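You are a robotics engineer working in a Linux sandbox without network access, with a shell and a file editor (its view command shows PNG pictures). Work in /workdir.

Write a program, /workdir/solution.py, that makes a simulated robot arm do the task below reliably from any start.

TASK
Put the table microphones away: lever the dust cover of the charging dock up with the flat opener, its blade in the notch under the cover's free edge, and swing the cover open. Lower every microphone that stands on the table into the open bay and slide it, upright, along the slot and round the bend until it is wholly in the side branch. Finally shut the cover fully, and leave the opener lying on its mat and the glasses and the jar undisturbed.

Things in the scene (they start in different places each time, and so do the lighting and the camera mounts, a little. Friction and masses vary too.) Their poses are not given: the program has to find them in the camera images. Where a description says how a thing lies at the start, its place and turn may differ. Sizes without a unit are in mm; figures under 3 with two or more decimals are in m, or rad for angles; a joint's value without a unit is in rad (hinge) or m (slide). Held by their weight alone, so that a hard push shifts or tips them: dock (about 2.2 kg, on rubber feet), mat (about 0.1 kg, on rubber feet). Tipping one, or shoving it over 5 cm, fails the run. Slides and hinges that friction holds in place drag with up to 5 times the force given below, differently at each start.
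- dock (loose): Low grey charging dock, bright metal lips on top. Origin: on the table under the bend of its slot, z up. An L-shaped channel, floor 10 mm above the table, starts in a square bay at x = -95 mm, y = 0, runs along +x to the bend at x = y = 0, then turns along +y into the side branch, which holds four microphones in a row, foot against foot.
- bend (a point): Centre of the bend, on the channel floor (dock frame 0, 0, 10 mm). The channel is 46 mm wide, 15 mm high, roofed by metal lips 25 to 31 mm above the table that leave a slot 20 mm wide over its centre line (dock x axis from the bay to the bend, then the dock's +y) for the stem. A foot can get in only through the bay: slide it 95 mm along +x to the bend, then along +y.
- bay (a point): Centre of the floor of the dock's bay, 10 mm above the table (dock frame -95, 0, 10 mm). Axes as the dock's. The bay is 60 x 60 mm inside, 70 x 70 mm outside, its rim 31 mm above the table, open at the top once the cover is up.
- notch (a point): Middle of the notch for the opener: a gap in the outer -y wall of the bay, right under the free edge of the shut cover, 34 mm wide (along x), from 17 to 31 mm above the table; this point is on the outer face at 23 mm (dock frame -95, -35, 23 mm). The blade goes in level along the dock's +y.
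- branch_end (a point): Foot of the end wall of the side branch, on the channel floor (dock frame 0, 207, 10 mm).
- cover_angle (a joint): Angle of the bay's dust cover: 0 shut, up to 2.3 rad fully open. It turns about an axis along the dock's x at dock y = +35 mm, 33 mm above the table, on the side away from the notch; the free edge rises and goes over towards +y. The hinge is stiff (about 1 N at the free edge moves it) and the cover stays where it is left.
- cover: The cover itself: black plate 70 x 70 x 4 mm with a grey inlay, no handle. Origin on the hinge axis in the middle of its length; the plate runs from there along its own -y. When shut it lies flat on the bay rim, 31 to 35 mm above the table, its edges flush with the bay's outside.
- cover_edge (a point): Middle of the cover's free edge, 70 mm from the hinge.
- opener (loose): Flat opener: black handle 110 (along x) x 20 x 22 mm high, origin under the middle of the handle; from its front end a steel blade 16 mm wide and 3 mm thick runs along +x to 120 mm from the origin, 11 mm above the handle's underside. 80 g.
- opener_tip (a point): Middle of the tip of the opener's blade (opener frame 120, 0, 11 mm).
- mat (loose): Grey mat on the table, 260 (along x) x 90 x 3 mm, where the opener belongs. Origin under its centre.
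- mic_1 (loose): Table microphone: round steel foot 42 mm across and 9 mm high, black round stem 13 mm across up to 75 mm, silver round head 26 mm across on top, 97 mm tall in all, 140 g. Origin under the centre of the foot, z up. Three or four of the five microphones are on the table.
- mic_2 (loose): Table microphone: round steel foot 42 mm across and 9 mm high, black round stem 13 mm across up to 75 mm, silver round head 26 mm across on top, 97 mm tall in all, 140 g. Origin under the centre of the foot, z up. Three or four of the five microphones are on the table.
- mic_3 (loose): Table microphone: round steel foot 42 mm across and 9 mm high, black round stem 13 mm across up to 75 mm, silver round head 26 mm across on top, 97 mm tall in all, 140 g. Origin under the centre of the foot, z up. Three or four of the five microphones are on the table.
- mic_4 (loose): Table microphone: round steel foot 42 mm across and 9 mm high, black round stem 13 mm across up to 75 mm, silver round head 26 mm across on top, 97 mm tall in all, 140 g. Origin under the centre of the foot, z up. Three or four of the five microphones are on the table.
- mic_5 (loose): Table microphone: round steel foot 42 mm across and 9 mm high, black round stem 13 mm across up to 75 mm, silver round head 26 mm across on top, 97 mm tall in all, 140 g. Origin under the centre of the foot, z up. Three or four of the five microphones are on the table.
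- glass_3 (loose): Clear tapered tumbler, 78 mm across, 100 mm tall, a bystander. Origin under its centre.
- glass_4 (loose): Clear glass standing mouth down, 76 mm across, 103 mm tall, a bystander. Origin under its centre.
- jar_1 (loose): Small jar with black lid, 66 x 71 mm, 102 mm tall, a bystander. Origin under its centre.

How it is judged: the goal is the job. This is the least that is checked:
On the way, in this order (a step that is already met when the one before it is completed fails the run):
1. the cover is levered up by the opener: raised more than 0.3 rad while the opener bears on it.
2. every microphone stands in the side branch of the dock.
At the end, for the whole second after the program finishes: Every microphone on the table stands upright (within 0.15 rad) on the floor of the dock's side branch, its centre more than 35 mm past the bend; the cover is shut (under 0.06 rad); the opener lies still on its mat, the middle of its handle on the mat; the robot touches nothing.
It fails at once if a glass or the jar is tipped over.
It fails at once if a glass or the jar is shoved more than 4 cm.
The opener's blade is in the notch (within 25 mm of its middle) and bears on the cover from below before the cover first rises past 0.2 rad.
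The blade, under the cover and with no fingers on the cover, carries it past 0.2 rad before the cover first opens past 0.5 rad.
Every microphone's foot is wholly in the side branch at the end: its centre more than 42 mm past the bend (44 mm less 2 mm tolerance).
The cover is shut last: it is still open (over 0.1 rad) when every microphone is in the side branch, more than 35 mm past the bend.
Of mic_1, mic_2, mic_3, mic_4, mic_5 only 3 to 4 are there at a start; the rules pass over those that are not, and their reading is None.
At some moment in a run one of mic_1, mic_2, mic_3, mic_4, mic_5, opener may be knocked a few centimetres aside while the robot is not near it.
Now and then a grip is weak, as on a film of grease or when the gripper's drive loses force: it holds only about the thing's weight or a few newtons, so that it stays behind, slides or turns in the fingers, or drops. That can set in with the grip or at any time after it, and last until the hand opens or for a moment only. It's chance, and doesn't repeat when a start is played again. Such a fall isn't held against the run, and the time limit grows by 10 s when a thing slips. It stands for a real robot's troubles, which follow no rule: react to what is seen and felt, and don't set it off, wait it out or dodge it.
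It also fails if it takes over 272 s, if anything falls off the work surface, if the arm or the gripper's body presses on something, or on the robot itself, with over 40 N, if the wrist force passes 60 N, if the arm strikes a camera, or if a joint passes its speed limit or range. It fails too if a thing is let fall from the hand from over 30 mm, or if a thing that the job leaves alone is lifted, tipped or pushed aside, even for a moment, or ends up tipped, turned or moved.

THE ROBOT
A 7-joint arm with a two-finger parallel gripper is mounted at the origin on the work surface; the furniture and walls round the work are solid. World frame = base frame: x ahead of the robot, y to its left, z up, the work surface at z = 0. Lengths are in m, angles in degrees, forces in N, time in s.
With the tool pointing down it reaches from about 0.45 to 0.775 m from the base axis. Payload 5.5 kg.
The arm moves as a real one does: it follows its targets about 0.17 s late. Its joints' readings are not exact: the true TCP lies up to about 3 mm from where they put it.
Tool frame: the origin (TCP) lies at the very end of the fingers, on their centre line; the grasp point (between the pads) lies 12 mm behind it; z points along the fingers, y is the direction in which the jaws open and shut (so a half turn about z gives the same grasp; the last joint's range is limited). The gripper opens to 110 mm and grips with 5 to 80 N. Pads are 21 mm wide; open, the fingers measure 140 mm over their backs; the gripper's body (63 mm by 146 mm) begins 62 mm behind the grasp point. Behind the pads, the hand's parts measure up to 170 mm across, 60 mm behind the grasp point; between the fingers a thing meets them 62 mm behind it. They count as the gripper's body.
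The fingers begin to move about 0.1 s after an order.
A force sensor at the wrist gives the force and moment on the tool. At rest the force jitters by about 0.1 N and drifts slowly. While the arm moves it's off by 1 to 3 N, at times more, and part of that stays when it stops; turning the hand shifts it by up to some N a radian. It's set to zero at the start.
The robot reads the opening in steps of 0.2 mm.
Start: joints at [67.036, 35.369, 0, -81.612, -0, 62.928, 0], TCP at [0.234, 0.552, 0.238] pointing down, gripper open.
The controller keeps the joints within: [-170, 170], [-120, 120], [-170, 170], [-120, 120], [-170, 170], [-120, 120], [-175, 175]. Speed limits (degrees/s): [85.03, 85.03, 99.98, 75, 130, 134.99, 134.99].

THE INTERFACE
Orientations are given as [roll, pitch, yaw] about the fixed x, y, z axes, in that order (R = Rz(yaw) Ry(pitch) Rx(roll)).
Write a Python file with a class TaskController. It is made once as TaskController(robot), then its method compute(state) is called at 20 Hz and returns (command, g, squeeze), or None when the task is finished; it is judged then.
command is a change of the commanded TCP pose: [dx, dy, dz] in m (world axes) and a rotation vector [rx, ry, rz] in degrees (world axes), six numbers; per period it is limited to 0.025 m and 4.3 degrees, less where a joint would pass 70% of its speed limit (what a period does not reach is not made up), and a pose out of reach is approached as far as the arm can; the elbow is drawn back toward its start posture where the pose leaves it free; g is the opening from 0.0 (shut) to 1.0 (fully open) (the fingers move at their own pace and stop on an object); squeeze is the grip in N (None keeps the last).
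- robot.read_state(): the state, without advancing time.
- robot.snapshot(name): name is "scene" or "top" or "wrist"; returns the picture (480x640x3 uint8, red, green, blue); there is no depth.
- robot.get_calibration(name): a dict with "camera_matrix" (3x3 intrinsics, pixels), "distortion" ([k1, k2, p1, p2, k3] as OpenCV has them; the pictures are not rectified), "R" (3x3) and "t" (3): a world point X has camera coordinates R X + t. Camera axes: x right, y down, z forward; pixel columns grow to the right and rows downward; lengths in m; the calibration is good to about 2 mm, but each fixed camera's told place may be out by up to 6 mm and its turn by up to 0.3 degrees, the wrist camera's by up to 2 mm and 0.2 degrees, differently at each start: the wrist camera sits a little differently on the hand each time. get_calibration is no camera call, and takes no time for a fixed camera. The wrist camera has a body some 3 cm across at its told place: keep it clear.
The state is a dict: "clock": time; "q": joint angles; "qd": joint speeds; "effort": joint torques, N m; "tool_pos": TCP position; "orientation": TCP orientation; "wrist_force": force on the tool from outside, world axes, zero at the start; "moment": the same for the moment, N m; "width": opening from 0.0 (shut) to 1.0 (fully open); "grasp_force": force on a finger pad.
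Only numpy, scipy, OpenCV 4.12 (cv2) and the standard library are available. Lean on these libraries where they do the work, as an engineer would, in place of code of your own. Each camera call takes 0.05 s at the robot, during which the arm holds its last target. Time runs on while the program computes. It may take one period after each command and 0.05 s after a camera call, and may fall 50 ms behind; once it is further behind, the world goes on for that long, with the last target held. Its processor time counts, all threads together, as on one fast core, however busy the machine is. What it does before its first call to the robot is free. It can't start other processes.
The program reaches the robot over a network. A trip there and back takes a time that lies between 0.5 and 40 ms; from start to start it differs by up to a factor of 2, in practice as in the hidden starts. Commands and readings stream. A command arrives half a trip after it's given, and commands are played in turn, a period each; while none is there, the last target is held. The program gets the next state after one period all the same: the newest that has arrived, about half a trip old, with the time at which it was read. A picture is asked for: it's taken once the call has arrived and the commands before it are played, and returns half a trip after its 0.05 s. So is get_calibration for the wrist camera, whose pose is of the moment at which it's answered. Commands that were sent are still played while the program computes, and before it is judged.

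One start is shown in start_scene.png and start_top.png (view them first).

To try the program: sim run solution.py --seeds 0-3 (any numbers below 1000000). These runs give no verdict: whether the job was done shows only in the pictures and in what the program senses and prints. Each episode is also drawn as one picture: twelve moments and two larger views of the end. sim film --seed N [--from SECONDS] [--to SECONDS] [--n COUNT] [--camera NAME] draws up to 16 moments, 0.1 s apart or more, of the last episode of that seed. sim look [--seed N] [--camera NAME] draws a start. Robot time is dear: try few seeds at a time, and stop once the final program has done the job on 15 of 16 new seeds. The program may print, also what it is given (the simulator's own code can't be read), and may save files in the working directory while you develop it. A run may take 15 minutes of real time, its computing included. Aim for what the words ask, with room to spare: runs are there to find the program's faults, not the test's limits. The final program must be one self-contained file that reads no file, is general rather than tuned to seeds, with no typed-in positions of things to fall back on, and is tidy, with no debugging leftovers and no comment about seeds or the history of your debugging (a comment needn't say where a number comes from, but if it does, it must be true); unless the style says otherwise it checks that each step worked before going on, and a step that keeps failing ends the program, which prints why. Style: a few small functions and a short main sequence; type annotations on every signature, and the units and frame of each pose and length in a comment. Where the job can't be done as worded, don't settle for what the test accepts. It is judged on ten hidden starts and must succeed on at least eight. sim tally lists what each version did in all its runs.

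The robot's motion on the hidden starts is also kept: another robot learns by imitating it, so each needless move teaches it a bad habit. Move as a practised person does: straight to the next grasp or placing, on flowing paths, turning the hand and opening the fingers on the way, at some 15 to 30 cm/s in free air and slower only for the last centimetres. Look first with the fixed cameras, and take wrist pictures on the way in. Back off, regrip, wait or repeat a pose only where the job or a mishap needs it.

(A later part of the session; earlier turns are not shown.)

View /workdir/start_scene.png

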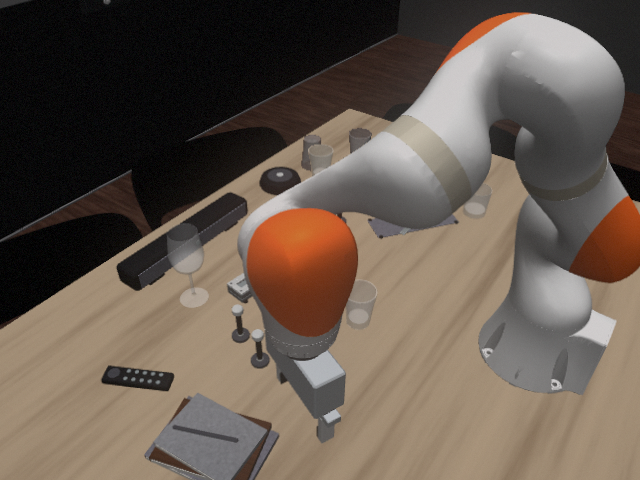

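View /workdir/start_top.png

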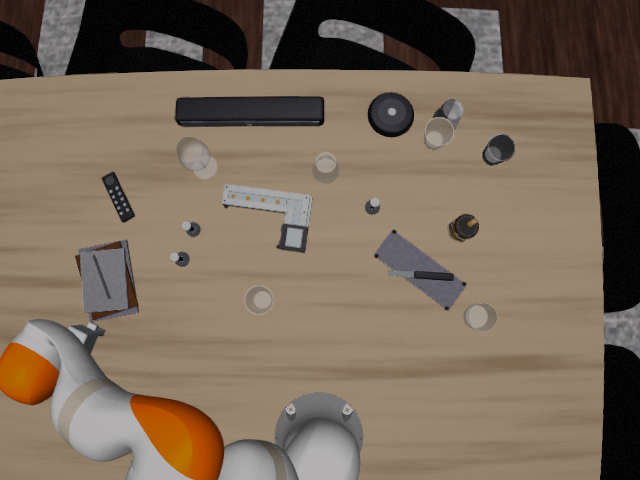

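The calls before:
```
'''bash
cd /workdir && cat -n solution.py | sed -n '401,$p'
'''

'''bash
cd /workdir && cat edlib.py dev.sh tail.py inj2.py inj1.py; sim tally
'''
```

```text
   401	                yield from self.halt()
   402	                raise Mishap("it slipped out of the fingers")
   403	            if tick >= grace and np.linalg.norm(self.state["wrist_force"] - zero) > limit:
   404	                yield from self.halt()
   405	                raise Blocked("something is in the way")
   406	            yield self.step_to(pose)
   407	        self.speed = last_speed
   408	
   409	    def halt(self) -> Steps:
   410	        """Take the target back to where the lagging arm was a moment ago."""
   411	        self.speed = 0.0
   412	        back = self.states[-2]["tool_pos"] - self.pose[:3]
   413	        if np.linalg.norm(back) > 0.03:  # too fast to stop short: let the arm catch up
   414	            yield from self.wait(0.2)
   415	            return
   416	        count = int(np.linalg.norm(back) / 0.01) + 1
   417	        for _ in range(count):
   418	            yield self.step_to(self.pose + np.r_[back / count, 0, 0])
   419	
   420	    def wait(self, seconds: float) -> Steps:
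   421	        self.speed = 0.0
   422	        for _ in range(round(seconds / PERIOD)):
   423	            yield np.zeros(6)
   424	        resting = np.abs(self.state["qd"]).max() < 0.3
   425	        if resting and np.linalg.norm(self.state["tool_pos"] - self.pose[:3]) > 0.003:  # the controller cut a command short
   426	            self.take_target_from_reading()
   427	
   428	    def grip(self, thickness: float, squeeze: float) -> Steps:
   429	        """Close, with squeeze (N), on a thing this thick."""
   430	        yield from self.wait(0.15)
   431	        self.gap, self.squeeze, self.parted = 0.0, squeeze, self.pose[:4]
   432	        yield from self.wait(0.25)
   433	        for _ in range(12):
   434	            if abs(self.states[-1]["width"] - self.states[-2]["width"]) * JAW_SPAN < 0.0005:
   435	                break
   436	            yield from self.wait(PERIOD)
   437	        if abs(self.width - thickness) > 0.005:
   438	            raise Mishap(f"the fingers closed to {self.width * 1000:.0f} mm, not {thickness * 1000:.0f} mm")
   439	        self.held = self.width
   440	
   441	    def release(self) -> Steps:
   442	        """Let the arm arrive, then open the fingers."""
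   443	        yield from self.wait(0.15)
   444	        self.gap, self.held, self.parted = JAW_GAP, 0.0, self.pose[:4] if self.held else self.parted
   445	        yield from self.wait(0.25)
   446	
   447	    def look_from_top(self) -> View:
   448	        return View(self.robot.snapshot("top"), self.robot.get_calibration("top"))
   449	
   450	    def look(self) -> View:
   451	        """Wrist picture, with the hand's pose interpolated to the moment it was taken; the fingers are masked."""
   452	        picture = self.robot.snapshot("wrist")
   453	        self.record(self.robot.read_state())
   454	        ages = [state["clock"] - self.state["clock"] + PICTURE_AGE for state in self.states]
   455	        turned = hand_rotation(self.state)
   456	        readings = [np.r_[s["tool_pos"], (hand_rotation(s) * turned.inv()).as_rotvec()] for s in self.states]
   457	        reading = np.polyfit(ages, readings, len(ages) - 1)[-1]
   458	        position, rotation = reading[:3], Rotation.from_rotvec(reading[3:]) * turned
   459	        R = self.mount_R @ rotation.as_matrix().T
   460	        view = View(picture, {**self.lens, "R": R, "t": self.mount_t - R @ position})
   461	        for side in (-1, 1):
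   462	            finger = [[x, side * (self.width / 2 + y), z] for x in (-0.014, 0.014) for y in (-0.003, 0.019) for z in (-0.003, 0.06)]
   463	            view.hide(position + rotation.apply(finger))
   464	        view.clear[-20:] = 0  # the gripper's body
   465	        return view
   466	
   467	    def own_view(self, view: View) -> View:
   468	        """The same wrist picture, with the hand frame in place of the world frame."""
   469	        view = copy(view)
   470	        view.R, view.t = self.mount_R, self.mount_t
   471	        return view
   472	
   473	
   474	# ---------------------------------------------------------------- the scene
   475	
   476	class Scene:
   477	    """Where the things are thought to be (world poses), at first from the top camera."""
   478	
   479	    def __init__(self, view: View) -> None:
   480	        dock_score, self.dock = locate(view, DOCK, WORK_CENTRE, WORK_SPAN, 0.010)
   481	        mat_score, self.mat = locate(view, MAT, WORK_CENTRE, WORK_SPAN, 0.010)
   482	        self.opener_score, self.opener = locate(view, OPENER, self.mat, 0.13, 0.005)
   483	        found = search(view, MIC, WORK_CENTRE, WORK_SPAN, [0.0], 0.003)[:4]
   484	        self.mics = [pose for score, pose in found if score > 0.8]  # those still to be put away, the next one first
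   485	        self.top_error = np.zeros(4)  # add to a pose from the top camera to get the wrist camera's
   486	        self.cover = 0.0  # its angle
   487	        print("DBG scene", dock_score, mat_score, self.opener_score, [round(s, 2) for s, _ in found])
   488	        if min(dock_score, mat_score) < 0.6 or self.opener_score < 0.4 or len(self.mics) < 3:
   489	            raise Mishap("the top camera does not show the dock, the mat, the opener and three microphones")
   490	
   491	    @property
   492	    def table(self) -> float:
   493	        """World z of the table, as the arm reads it."""
   494	        return self.dock[2]
   495	
   496	    @property
   497	    def along_branch(self) -> float:
   498	        """The hand's yaw at the dock: camera towards the dock's +y, jaws across the branch."""
   499	        return wrap(self.dock[3] + np.pi / 2)
   500	
   501	    def in_dock(self, x: float, y: float, z: float) -> Array:
   502	        return to_world(self.dock, [x, y, z])
   503	
   504	    def in_channel(self, point: Array) -> bool:
   505	        """Is this world point over the bay's floor or the slot?"""
   506	        x, y, _ = to_local(self.dock, point[:3])
   507	        return (-0.11 < x < 0.012 and abs(y) < 0.014) or (abs(x) < 0.012 and 0 < y < 0.2)
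   508	
   509	    def fingers_fit(self, grip: Array, yaw: float, gap: float) -> bool:
   510	        """Can the fingers, this far open, come down to this world TCP without landing on the dock?"""
   511	        tips = [[x, side * (gap / 2 + y), 0] for x in (-0.013, 0.013) for y in (0, 0.017) for side in (-1, 1)]
   512	        tips = to_local(self.dock, to_world(np.r_[grip, yaw], tips))
   513	        return not any(z < RIM_Z + 0.004 and np.all((part.min(axis=0) < [x, y]) & ([x, y] < part.max(axis=0)))
   514	                       for x, y, z in tips for part in DOCK[0].inside)
   515	
   516	    def on_mat(self, point: Array, margin: float) -> bool:
   517	        return bool(np.all(np.abs(to_local(self.mat, point[:3])[:2]) < np.array([0.130, 0.045]) - margin))
   518	
   519	    def track_dock(self, view: View, at_rest: bool = False) -> None:
   520	        """Measure the open dock again in a wrist picture; a mishap may have shifted it."""
   521	        outline, doubt, spread = np.vstack([LIPS, OPEN_BAY]), [0.005, 0.005, 0.003, 0.02], [0.0025] * 3
   522	        share, dock = fit(view, outline, self.dock, doubt, spread)
   523	        if share < 0.8:
   524	            starts = [self.dock + [x, y, 0, 0] for x in (-0.008, 0, 0.008) for y in (-0.016, -0.008, 0, 0.008, 0.016)]
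   525	            share, dock = max((fit(view, outline, start, doubt, spread) for start in starts), key=lambda result: result[0])
   526	        print("DBG dock", round(share, 2), dock - self.dock)
   527	        if share > 0.7:  # while the hand rises or sinks, the height shows mainly the error in the picture's time
   528	            self.dock = np.r_[dock[:2], dock[2] if at_rest and share > 0.9 else self.table, dock[3]]
   529	
   530	    def track_mics(self, view: View) -> None:
   531	        """Follow microphones that have been knocked aside, where the top camera can see them."""
   532	        for i, mic in enumerate(self.mics):
   533	            others = self.mics[:i] + self.mics[i + 1:]
   534	            found = [pose + self.top_error for score, pose in search(view, MIC, mic, 0.1, [0.0], 0.003) if score > 0.8]
   535	            found = [pose for pose in found if all(apart(pose, other) > 0.02 for other in others)]
   536	            if found and not self.in_channel(mic):
   537	                self.mics[i] = min(found, key=lambda pose: apart(pose, mic))
   538	
   539	    def track_opener(self, view: View, span: float = 0.11) -> bool:
   540	        """Follow the opener with the top camera. False if it cannot be seen."""
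   541	        score, pose = search(view, OPENER, self.opener - self.top_error, 0.009, [self.opener[3]], 0.003)[0]
   542	        if score < 0.8 * self.opener_score:
   543	            score, pose = locate(view, OPENER, self.opener, span, 0.005, spin=70)
   544	        print("DBG track opener", round(score / self.opener_score, 2), pose + self.top_error - self.opener)
   545	        if score > 0.65 * self.opener_score:
   546	            self.opener = pose + self.top_error
   547	        return score > 0.65 * self.opener_score
   548	
   549	
   550	def survey_dock(hand: Hand, scene: Scene) -> Steps:
   551	    """Measure the dock while flying over it towards the opener, and with it the top camera's error."""
   552	    hand.gap = JAW_GAP
   553	    over = scene.in_dock(BAY_X + 0.025, 0.0, 0.19)
   554	    before = over + 0.02 * (hand.pose[:3] - over) / max(np.linalg.norm(hand.pose[:3] - over), 0.02)
   555	    yield from hand.move([Stop(before, scene.along_branch), Stop(over, scene.along_branch, NEAR)], NEAR)  # slower, against blur
   556	    view = hand.look()
   557	    _, rough = search(view, DOCK, scene.dock, 0.024, [scene.dock[3]], 0.003)[0]
   558	    share, dock = fit(view, np.vstack([LIPS, SHUT_COVER]), rough, [0.02, 0.02, 0.004, 0.1], [0.002, 0.002, 0])
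   559	    print("DBG dock", share, dock, dock - scene.dock)
   560	    if share < 0.6:
   561	        yield from hand.wait(0.3)
   562	        raise Mishap("the wrist camera does not show the dock")
   563	    scene.top_error = (dock - scene.dock) * [1, 1, 1, 0]
   564	    scene.dock, scene.mat, scene.opener = dock, scene.mat + scene.top_error, scene.opener + scene.top_error
   565	    scene.mics = [mic + scene.top_error for mic in scene.mics]
   566	
   567	
   568	def rise(hand: Hand, z: float) -> Stop:
   569	    """The first corner of a way that leaves straight upwards, to world height z at least."""
   570	    return Stop(above(hand.pose, max(z, hand.pose[2])), hand.pose[3], rounding=0.035 * (z > hand.pose[2]))
   571	
   572	
   573	def step_aside(hand: Hand, point: Array) -> Steps:
   574	    """Swing the arm out of the top camera's view of a world point, and return that view."""
   575	    bearing = np.arctan2(point[1], point[0])
   576	    bearing -= np.copysign(0.7, bearing)
   577	    yield from hand.move([rise(hand, 0.2), Stop(turn(bearing) @ [0.55, 0.0, 0.2], hand.pose[3])])
   578	    yield from hand.wait(0.2)
   579	    return hand.look_from_top()
   580	
   581	
   582	# ---------------------------------------------------------------- the opener and the cover
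   583	
   584	def sight_opener(view: View, scene: Scene) -> Pose | None:
   585	    """The opener's pose in a wrist picture, near where it is thought to be or else farther off."""
   586	    z = scene.table + MAT_Z
   587	    for rough in (lambda: search(view, OPENER, scene.opener, 0.024, [scene.opener[3]], 0.002, z)[0],
   588	                  lambda: locate(view, OPENER, scene.opener, 0.09, 0.004, z, spin=70)):
   589	        score, pose = rough()
   590	        share, pose = fit(view, np.vstack([BLADE, HANDLE]), pose, [0.02, 0.02, 0.004, 0.1], [0.003, 0, 0])
   591	        print("DBG opener", round(score, 2), round(share, 2), pose, pose - scene.opener)
   592	        if score > 0.4 and share > 0.55:
   593	            return pose
   594	    return None
   595	
   596	
   597	def pick_opener(hand: Hand, scene: Scene) -> Steps:
   598	    """Take the opener by the front of its handle, the blade on the camera's side."""
   599	    hand.gap = JAW_GAP
   600	    grip, yaw = to_world(scene.opener, OPENER_GRIP), wrap(scene.opener[3])
   601	    leave = [rise(hand, 0.15)] if hand.pose[2] < 0.14 else []
   602	    yield from hand.move([*leave, Stop(above(grip, 0.16), yaw, rounding=0.04), Stop(above(grip, 0.115), yaw)], 0.18)
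   603	    opener = sight_opener(hand.look(), scene)
   604	    if opener is None:
   605	        scene.track_opener((yield from step_aside(hand, scene.opener)), 0.15)
   606	        raise Mishap("the opener is not where it was")
   607	    lying = scene.table + MAT_Z * scene.on_mat(opener, -0.008)
   608	    scene.opener = np.r_[opener[:2], opener[2] if opener[2] > lying + 0.008 else lying, opener[3]]
   609	    yaw = wrap(opener[3])
   610	    grips = [to_world(scene.opener, OPENER_GRIP - [back, 0, 0]) for back in (0.0, 0.035, 0.07)]
   611	    grip = next((grip for grip in grips if scene.fingers_fit(grip, yaw, hand.gap)), None)
   612	    if grip is None:
   613	        raise Mishap("the opener lies too close to the dock for the fingers")
   614	    yield from hand.move([Stop(grip + [0, 0, 0.045], yaw, 0.2, 0.02), Stop(grip, yaw, NEAR)])
   615	    yield from hand.grip(0.020, OPENER_SQUEEZE)
   616	
   617	
   618	def carrying_height(hand: Hand, scene: Scene, goal: Array, yaw: float, low: float) -> float:
   619	    """World z for the TCP on the opener's way to goal: low, unless a microphone stands near that way."""
   620	    ends = [[-0.09, 0, 0], [0.10, 0, 0]]
   621	    swept = np.vstack([to_world(hand.pose, ends), to_world(np.r_[goal, yaw], ends)])[:, :2].astype(np.float32)
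   622	    near = any(cv2.pointPolygonTest(cv2.convexHull(swept), tuple(mic[:2]), True) > -0.045 for mic in scene.mics)
   623	    return TALLEST + 0.03 if near else low
   624	
   625	
   626	def check_blade(hand: Hand) -> None:
   627	    """The opener must still sit in the fingers as it was gripped."""
   628	    share, pose = fit(hand.own_view(hand.look()), BLADE, np.r_[-OPENER_GRIP, 0.0], [0.005, 0.005, 0.01, 0.02], [0.002, 0.002, 0])
   629	    shift = pose[:3] + OPENER_GRIP
   630	    print("DBG blade", round(share, 2), shift)
   631	    if share < 0.4 or abs(shift[0]) > 0.005 or abs(shift[2]) > 0.005:
   632	        raise Mishap("the opener has shifted in the fingers")
   633	
   634	
   635	def lever_cover(hand: Hand, scene: Scene) -> Steps:
   636	    """Put the blade into the notch, lever the cover up, and swing it open on an arc about the hinge."""
   637	    yaw = scene.along_branch
   638	    # With a microphone under the gripper's body, the handle is raised a little so that the body clears its head.
   639	    crowded = any(np.all(np.abs(to_local(scene.dock, mic[:3])[:2] - [BAY_X, -0.135]) < [0.10, 0.08]) for mic in scene.mics)
   640	    pitch = 0.1 * crowded
   641	    reach = Rotation.from_euler("ZY", [yaw, pitch]).apply(OPENER_TIP - OPENER_GRIP)
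< truncated lines 242-358 >
...    for rough in sorted((pose for pose in found if not scene.in_channel(pose)), key=lambda pose: apart(pose, guess)):
   759	        share, mic = fit(view, np.vstack([FOOT, HEAD]), rough, [0.01, 0.01, 0.005, 1e-4])
   760	        if share > .3: print("DBG mic", round(share, 2), mic - guess)
   761	        if share > 0.5:
   762	            ground = scene.table + MAT_Z * scene.on_mat(mic, -0.01)
   763	            return np.r_[mic[:2], mic[2] if mic[2] > ground + 0.008 else ground, 0.0]
   764	    return None
   765	
   766	
   767	def sight_fallen(view: View, scene: Scene, guess: Pose, span: float) -> Pose | None:
   768	    """A fallen microphone: a point on the line of sight to its head's centre, and the yaw towards its foot."""
   769	    score, rough = locate(view, FALLEN, guess, span, 0.004, scene.table + 0.01)
   770	    share, pose = fit(view, HEAD, rough + [0, 0, 0.013 - HEAD_Z, 0], [0.01, 0.01, 0.008, 1e-4], [0.005, 0, 0])
   771	    print("DBG fallen", round(score, 2), round(share, 2), pose + [0, 0, HEAD_Z, 0])
   772	    return pose + [0, 0, HEAD_Z, 0] if score > 0.7 and share > 0.4 else None
   773	
   774	
   775	def gripping_yaw(scene: Scene, mic: Pose) -> float:
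   776	    """The hand's yaw at the dock, unless the fingers need another to stay clear of a neighbour."""
   777	    def room(yaw: float) -> float:
   778	        fingers = to_world(np.r_[mic[:3], yaw], [[0, -0.033, 0], [0, 0.033, 0]])
   779	        return min([0.035] + [apart(finger, other) for finger in fingers for other in scene.mics[1:]])
   780	
   781	    return max(scene.along_branch + np.radians([0, 40, -40, -80]), key=room)
   782	
   783	
   784	def measure_fallen(hand: Hand, scene: Scene, head: Pose, yaw: float) -> Steps:
   785	    """A fallen microphone may be propped up: cross two lines of sight to get the true pose of its head."""
   786	    normal, moment = np.zeros((3, 3)), np.zeros(3)
   787	    for side in (0.06, 0.0):
   788	        yield from hand.move([Stop(above(head, 0.135) + turn(yaw) @ [0, side, 0], yaw)])
   789	        yield from hand.wait(0.2)
   790	        view = hand.look()
   791	        head = sight_fallen(view, scene, head, 0.04)
   792	        if head is None:
   793	            raise Mishap("the fallen microphone has rolled on")
   794	        ray = (head[:3] - view.eye) / np.linalg.norm(head[:3] - view.eye)
   795	        across = np.eye(3) - np.outer(ray, ray)
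   796	        normal, moment = normal + across, moment + across @ view.eye
   797	    z = np.clip(np.linalg.solve(normal, moment)[2], scene.table + 0.013, scene.table + 0.06)
   798	    print("DBG triangulated", np.linalg.solve(normal, moment))
   799	    return np.r_[view.eye + ray * (z - view.eye[2]) / ray[2], head[3]]
   800	
   801	
   802	def shift_fallen(hand: Hand, scene: Scene, head: Pose, yaw: float) -> Steps:
   803	    """Take a fallen microphone whose head is out of reach by its stem, and lay it in the open, before the notch."""
   804	    levels = (head[2] - 0.004, scene.table + RIM_Z + 0.005)
   805	    grips = [above(to_world(head, [along, 0, 0]), z) for z in levels for along in (0.05, 0.035, 0.06)]
   806	    grip = next((grip for grip in grips if scene.fingers_fit(grip, yaw, 0.028)), grips[3])
   807	    hand.gap = 0.028
   808	    yield from reach_down(hand, grip, yaw)
   809	    yield from hand.grip(0.013, 20)
   810	    spot, yaw = scene.in_dock(BAY_X - 0.02, -0.115, 0.028), scene.along_branch
   811	    yield from hand.move([rise(hand, 0.15), Stop(above(spot, 0.15), yaw, rounding=0.03), Stop(spot + [0, 0, 0.03], yaw), Stop(spot, yaw, 0.05)])
   812	    yield from let_go(hand, scene)
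   813	    yield from hand.move([rise(hand, 0.2)])
   814	
   815	
   816	def reach_down(hand: Hand, grip: Array, yaw: float) -> Steps:
   817	    """Come down warily to a fallen microphone (grip: the TCP, world)."""
   818	    yield from hand.move([Stop(above(grip, 0.115), yaw, NEAR, 0.01), Stop(grip + [0, 0, 0.03], yaw, NEAR), Stop(grip, yaw, 0.05)], limit=8)
   819	
   820	
   821	def pick_fallen(hand: Hand, scene: Scene, head: Pose) -> Steps:
   822	    """Pinch a fallen microphone's round head so lightly that it swings foot down as it is lifted."""
   823	    handy = np.arctan2(head[1], head[0]) + np.radians(60)  # the middle of the yaws that suit the last joint
   824	    yaw = handy + wrap(2 * (head[3] - handy)) / 2
   825	    head = yield from measure_fallen(hand, scene, head, yaw)
   826	    grip = head[:3] - [0, 0, 0.009]
   827	    if not scene.fingers_fit(grip, yaw, 0.038):
   828	        yield from shift_fallen(hand, scene, head, yaw)
   829	        raise Mishap("it had fallen against the dock, and has been laid in the open")
   830	    hand.gap = 0.038
   831	    yield from reach_down(hand, grip, yaw)
   832	    yield from hand.grip(0.025, 5)
   833	    yield from hand.move([Stop(above(grip, 0.15), yaw, 0.15)], 0.15)
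   834	
   835	
   836	def search_from_top(hand: Hand, scene: Scene) -> Steps:
   837	    """Look for the next microphone, standing or fallen, on the whole table."""
   838	    view = yield from step_aside(hand, scene.mics[0])
   839	    standing = [pose for score, pose in search(view, MIC, WORK_CENTRE, WORK_SPAN, [0.0], 0.003) if score > 0.8]
   840	    strays = [pose for pose in standing if not scene.in_channel(pose) and all(apart(pose, mic) > 0.03 for mic in scene.mics[1:])]
   841	    pose = strays[0] if strays else locate(view, FALLEN, scene.mics[0], 0.25, 0.005)[1]
   842	    scene.mics[0] = np.r_[pose[:2], 0.0, 0.0] + scene.top_error
   843	
   844	
   845	def find_mic(hand: Hand, scene: Scene) -> Steps:
   846	    """Fly to the next microphone and measure it on the way down, or else look round. Returns its pose, and if it stands."""
   847	    hand.gap = JAW_GAP
   848	    guess, mic = scene.mics[0], None
   849	    yaw = gripping_yaw(scene, guess)
   850	    if guess[2] < 0.05:  # it has not been dropped from a height
   851	        if apart(hand.pose, guess) > 0.04:
   852	            yield from hand.move([rise(hand, 0.15), Stop(above(guess, 0.165), yaw, rounding=0.04), Stop(above(guess, 0.128), yaw)], NEAR)
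   853	        else:
   854	            yield from hand.move([Stop(above(hand.pose, 0.13), hand.pose[3])])
   855	        view = hand.look()
   856	        if scene.in_channel(guess):
   857	            scene.track_dock(view)
   858	        mic = sight_mic(view, scene, guess, 0.046)
   859	    if mic is None:
   860	        hand.speed = 0.0
   861	        yield from hand.move([Stop(above(guess, 0.21), yaw)])
   862	        yield from hand.wait(0.5)
   863	        view = hand.look()
   864	        fallen = sight_fallen(view, scene, guess, 0.12)
   865	        if fallen is not None:
   866	            return fallen, False
   867	        mic = sight_mic(view, scene, guess, 0.12)
   868	    if mic is None:
   869	        yield from search_from_top(hand, scene)
   870	        raise Mishap("it was not where it was expected")
   871	    return mic, True
   872	
   873	
   874	def pick_standing(hand: Hand, scene: Scene, mic: Pose) -> Steps:
   875	    """Take a standing microphone by its head."""
   876	    yaw, grip = gripping_yaw(scene, mic), mic[:3] + [0, 0, MIC_GRIP_Z]
   877	    over = max(0.028, min(hand.pose[2] - grip[2], 0.02 + 1.5 * apart(hand.pose, mic)))
   878	    yield from hand.move([Stop(grip + [0, 0, over], yaw, 0.18, 0.012), Stop(grip, yaw, NEAR)])
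   879	    yield from hand.grip(0.025, MIC_SQUEEZE)
   880	
   881	
   882	def carry_to_bay(hand: Hand, scene: Scene) -> Steps:
   883	    """Bring the microphone over the bay, and measure dock and foot in one picture. Returns the foot in the hand frame."""
   884	    yaw, bay, high = scene.along_branch, scene.in_dock(BAY_X, 0, 0), TALLEST + 0.012 + MIC_GRIP_Z
   885	    yield from hand.move([rise(hand, high), Stop(above(bay, high), yaw, rounding=0.04),
   886	                          Stop(above(bay, 0.054 + MIC_GRIP_Z), yaw, 0.16)], 0.09)
   887	    view = hand.look()
   888	    scene.track_dock(view)
   889	    scene.cover = cover_angle(view, scene.dock)
   890	    share, foot = fit(hand.own_view(view), FOOT, np.array([0, 0, -MIC_GRIP_Z, 0]), [0.005, 0.005, 0.004, 1e-4], [0.007, 0, 0])
   891	    print("DBG foot", round(share, 2), foot[:3], scene.cover)
   892	    if share < 0.4:
   893	        hand.squeeze = 5.0  # lets it swing upright
   894	        raise Mishap("its foot does not hang under the hand")
   895	    return foot[:3]
   896	
   897	
   898	def let_go(hand: Hand, scene: Scene) -> Steps:
   899	    """Open the hand, and expect the next microphone where they parted, or a little behind that in the branch."""
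   900	    yield from hand.release()
   901	    x, y, z = to_local(scene.dock, hand.parted[:3])
   902	    lag = 0.012 if scene.in_channel(hand.parted) and y > 0.015 else 0.0
   903	    scene.mics[0] = np.r_[scene.in_dock(x, y - lag, z - MIC_GRIP_Z), 0.0]
   904	
   905	
   906	def set_down_in_bay(hand: Hand, scene: Scene, foot: Array) -> Steps:
   907	    """Lower a microphone that hangs askew or low (foot: hand frame) gently into the bay."""
   908	    yaw, hand.squeeze = scene.along_branch, 10.0
   909	    offset = turn(yaw) @ [0.6 * foot[0], foot[1], min(foot[2], -MIC_GRIP_Z)]
   910	    yield from hand.move([Stop(scene.in_dock(BAY_X, 0, RIM_Z + 0.015) - offset, yaw, NEAR, 0.005),
   911	                          Stop(scene.in_dock(BAY_X, 0, FLOOR_Z + 0.003) - offset, yaw, 0.04)], limit=8)
   912	    yield from let_go(hand, scene)
   913	
   914	
   915	def slide_mic(hand: Hand, scene: Scene, foot: Array, goal_y: float) -> Steps:
   916	    """Lower the foot (given in the hand frame) to just over the floor, and slide it round the bend to dock y = goal_y."""
   917	    yaw, hand.squeeze = scene.along_branch, MIC_SQUEEZE
   918	    offset = turn(yaw) @ foot
   919	    x, y, z = to_local(scene.dock, hand.pose[:3] + offset)
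   920	
   921	    def foot_at(x: float, y: float, speed: float, rounding: float, lift: float = FOOT_LIFT) -> Stop:
   922	        return Stop(scene.in_dock(x, y, FLOOR_Z + lift) - offset, yaw, speed, rounding)
   923	
   924	    if z > RIM_Z:
   925	        stops = [foot_at(BAY_X, 0, SLIDE, 0.01, 0.028), foot_at(BAY_X, 0, 0.08, 0.003, 0.010), foot_at(BAY_X + 0.002, 0, 0.06, 0.004)]
   926	    else:
   927	        stops = [foot_at(x, y, 0.05, 0.002)]
   928	    if x < BAY_X + 0.012:
   929	        stops.append(foot_at(BAY_X + 0.016, 0, 0.07, 0.005))
   930	    if x < -0.008:
   931	        stops.append(foot_at(0, 0, SLIDE, 0.010))
   932	    stops += [foot_at(0, max(y, goal_y - 0.01), SLIDE, 0.005), foot_at(0, goal_y, 0.07, 0.0, 0.002)]
   933	    yield from hand.move(stops, limit=6.5)
   934	
   935	
   936	def stow_mic(hand: Hand, scene: Scene) -> Steps:
   937	    """Take the next microphone, from the table or from wherever it has got to, into the side branch."""
   938	    goal_y = OTHERS_Y if len(scene.mics) > 1 else LAST_Y
   939	
   940	    def arrived(mic: Pose | None) -> bool:
   941	        return mic is not None and scene.in_channel(mic) and to_local(scene.dock, mic[:3])[1] > goal_y - 0.006
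   942	
   943	    if not hand.held:
   944	        mic, stands = yield from find_mic(hand, scene)
   945	        if stands and arrived(mic):
   946	            return
   947	        scene.mics[0] = mic
   948	        yield from (pick_standing if stands else pick_fallen)(hand, scene, mic)
   949	    foot = np.array([0.0, 0.0, -MIC_GRIP_Z])
   950	    if hand.pose[2] > TALLEST or not scene.in_channel(hand.pose):
   951	        foot = yield from carry_to_bay(hand, scene)
   952	        if abs(foot[0]) > 0.003 or foot[2] < -MIC_GRIP_Z - 0.005:
   953	            yield from set_down_in_bay(hand, scene, foot)
   954	            raise Mishap("it has shifted in the fingers")
   955	    yield from slide_mic(hand, scene, foot, goal_y)
   956	    yield from let_go(hand, scene)
   957	    scene.track_mics(hand.look_from_top())
   958	    if not arrived(fit_in_channel(hand.look(), scene, scene.in_dock(0, goal_y - 0.003, 0))):
   959	        raise Mishap("it has stayed behind in the channel")
   960	
   961	
   962	def recover_mic(hand: Hand, scene: Scene) -> Steps:
   963	    """After a mishap: let go, unless the microphone would fall, and expect it under the hand."""
   964	    aloft = hand.held and hand.pose[2] > scene.table + FLOOR_Z + MIC_GRIP_Z + 0.008
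   965	    if aloft:
   966	        yield from hand.move([rise(hand, 0.15)])
   967	    elif hand.gap == 0.0:
   968	        yield from let_go(hand, scene)
   969	
   970	
   971	# ---------------------------------------------------------------- the job
   972	
   973	def attempt(name: str, step: Callable[[Hand, Scene], Steps], hand: Hand, scene: Scene,
   974	            recover: Callable[[Hand, Scene], Steps] | None = None) -> Steps:
   975	    """Do a step, recovering and trying again after a mishap; a step that keeps failing ends the job."""
   976	    for _ in range(TRIES):
   977	        try:
   978	            return (yield from step(hand, scene))
   979	        except Mishap as mishap:
   980	            print(f"{name}, at {hand.state['clock']:.1f} s: {mishap}.")
   981	            if recover:
   982	                yield from recover(hand, scene)
   983	    raise Mishap(f"{name.lower()} failed {TRIES} times")
   984	
   985	
   986	def job(hand: Hand) -> Steps:
   987	    """The main sequence."""
   988	    scene = Scene(hand.look_from_top())
   989	    yield from attempt("Measuring the dock", survey_dock, hand, scene)
   990	    yield from attempt("Opening the cover", open_cover, hand, scene, recover_opener)
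   991	    scene.track_mics(hand.look_from_top())
   992	    while scene.mics:
   993	        scene.mics.sort(key=lambda mic: apart(mic, hand.pose))
   994	        yield from attempt("Stowing a microphone", stow_mic, hand, scene, recover_mic)
   995	        scene.mics.pop(0)
   996	    yield from attempt("Shutting the cover", shut_cover, hand, scene)
   997	    if not scene.track_opener(hand.look_from_top()):
   998	        scene.track_opener((yield from step_aside(hand, scene.opener)))
   999	    if not scene.on_mat(scene.opener, 0.012):
  1000	        yield from attempt("Putting the opener back", open_cover, hand, scene, recover_opener)
  1001	        yield from hand.move([rise(hand, 0.08)])
  1002	
  1003	
  1004	class TaskController:
  1005	    def __init__(self, robot: Any) -> None:
  1006	        cv2.setNumThreads(1)
  1007	        self.hand = Hand(robot)
  1008	        self.steps = job(self.hand)
  1009	
  1010	    def compute(self, state: dict) -> tuple[Array, float, float] | None:
  1011	        self.hand.record(state)
  1012	        try:
  1013	            return next(self.steps), self.hand.gap / JAW_SPAN, self.hand.squeeze
  1014	        except StopIteration:
  1015	            print("Done.")
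  1016	        except Mishap as mishap:
  1017	            print(f"Stopped: {mishap}.")
  1018	        return None
```

```text
s=open('solution.py').read()
def rep(a,b):
    global s
    assert s.count(a)==1,(s.count(a),a)
    s=s.replace(a,b)
def between(a,b,new):
    global s
    i=s.index(a);j=s.index(b,i);s=s[:i]+new+s[j:]
def save(): open('solution.py','w').write(s)
cat solution.py tail.py $2 > dev.py; sim run dev.py --seeds $1

# ---- development recorder
import pickle, time as _t
np.set_printoptions(precision=4, suppress=True, linewidth=200)
_Base = TaskController
_F=[]; _T=[0]
def _out(x):
    if not _F:
        name=f'/workdir/d/rec_{_t.time_ns()%10**12}.pkl'; print(name); _F.append(open(name,'wb'))
    pickle.dump(x,_F[0]); _F[0].flush()
_vi = View.__init__
_P=[]
def _init(self, picture, camera):
    _vi(self, picture, camera); _P.append(dict(t=_T[0], im=picture, cam=camera, clear=self.clear))
View.__init__ = _init
def _where(g):
    out=[]
    while g is not None and getattr(g,'gi_frame',None) is not None:
        out.append(g.gi_code.co_name); g=g.gi_yieldfrom
    return '/'.join(out[1:])
class TaskController(_Base):
    def compute(self, state):
        _T[0]=state['clock']; w=_where(self.steps); _out([state, self.hand.pose.copy(), self.hand.gap, w])
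        try: out = super().compute(state)
        except Exception:
            import traceback; print(traceback.format_exc()); out=None
        while _P: _out(_P.pop(0))
        if out is not None and 'inject' in globals(): out = inject(self, state, out, w)
        return out
_S=dict(open=0,ev=0,k=0)
def inject(c,st,out,where):
    cmd,g,sq=out; z=st['tool_pos'][2]; ev=_S['ev']; fire=False
    if 'lever_cover' in where:
        if z<0.024 and _S['k']>20: _S['low']=True
        _S['k']+=1
        if ev==0 and _S['k']==14: fire=True
        if ev==1 and _S.get('low') and z>0.076: fire=True
    else: _S['k']=0; _S['low']=False
    if 'slide_mic' in where:
        y=to_local(c.steps.gi_frame.f_locals['scene'].dock,st['tool_pos'])
        if ev==2 and y[1]>0.03: fire=True
        if ev==3 and -.07<y[0]<-.05: fire=True
    if fire: _S.update(open=3,ev=ev+1); print('INJECT drop',st['clock'],st['tool_pos'])
    if _S['open']: _S['open']-=1; g=.32
    return cmd,g,sq
_S=dict(n=0,open=0,ev=0,seen=False,k=0)
def inject(c,st,out,where):
    cmd,g,sq=out; z=st['tool_pos'][2]; p=st['tool_pos']; ev=_S['ev']; fire=False
    if False and z>0.062 and st['tool_pos'][1]>-0.16 and _S['k']>30: _S['low']=True
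    if 'lever_cover' in where: _S['k']+=1
    if ev==0 and _S.get('low') and g==0: sq=5
    if ev==0 and _S.get('low') and g>0: _S['ev']=1
    if 'carry_to_bay' in where:
        _S['ev']=max(ev,1); _S['n']+=1
        if ev==1 and _S['n']==30: fire=True
        if ev==2 and _S['n']==22 and _S['seen']: fire=True
        if ev==3 and _S['n']>25 and z<0.17 and _S['seen']: fire=True
    else: _S['n']=0
    if 'slide_mic' in where: _S['seen']=True
    if fire: _S.update(open=3,ev=ev+1,seen=False); print('INJECT drop',st['clock'],p)
    if _S['open']: _S['open']-=1; g=.32
    return cmd,g,sq
version 1, probe.py: 1 runs, on seeds 0; peak wrist force 0 N, highest fall 0 mm, largest shift of a thing to be left alone 0 mm
version 2, probe2.py: 1 runs, on seeds 0; peak wrist force 3 N, highest fall 0 mm, largest shift of a thing to be left alone 0 mm
version 3, probe.py: 15 runs, on seeds 1-15; peak wrist force 0 N, highest fall 0 mm, largest shift of a thing to be left alone 0 mm
version 4, dev.py: 1 runs, on seeds 0; peak wrist force 50 N, highest fall 0 mm, largest shift of a thing to be left alone 0 mm
version 5, dev.py: 3 runs, on seeds 1-3; peak wrist force 21 N, highest fall 0 mm, largest shift of a thing to be left alone 0 mm
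version 6, dev.py: 3 runs, on seeds 5-7; peak wrist force 19 N, highest fall 80 mm, largest shift of a thing to be left alone 0 mm
version 7, dev.py: 2 runs, on seeds 5-6; peak wrist force 63 N, highest fall 92 mm, largest shift of a thing to be left alone 0 mm
version 8, dev.py: 2 runs, on seeds 5-6; peak wrist force 23 N, highest fall 93 mm, largest shift of a thing to be left alone 0 mm
version 9, dev.py: 2 runs, on seeds 8-9; peak wrist force 20 N, highest fall 54 mm, largest shift of a thing to be left alone 0 mm
version 10, dev.py: 6 runs, on seeds 10-15; peak wrist force 21 N, highest fall 0 mm, largest shift of a thing to be left alone 0 mm
version 11, dev.py: 4 runs, on seeds 11,15-17; peak wrist force 24 N, highest fall 1 mm, largest shift of a thing to be left alone 0 mm
The program as it stands hasn't run.
```

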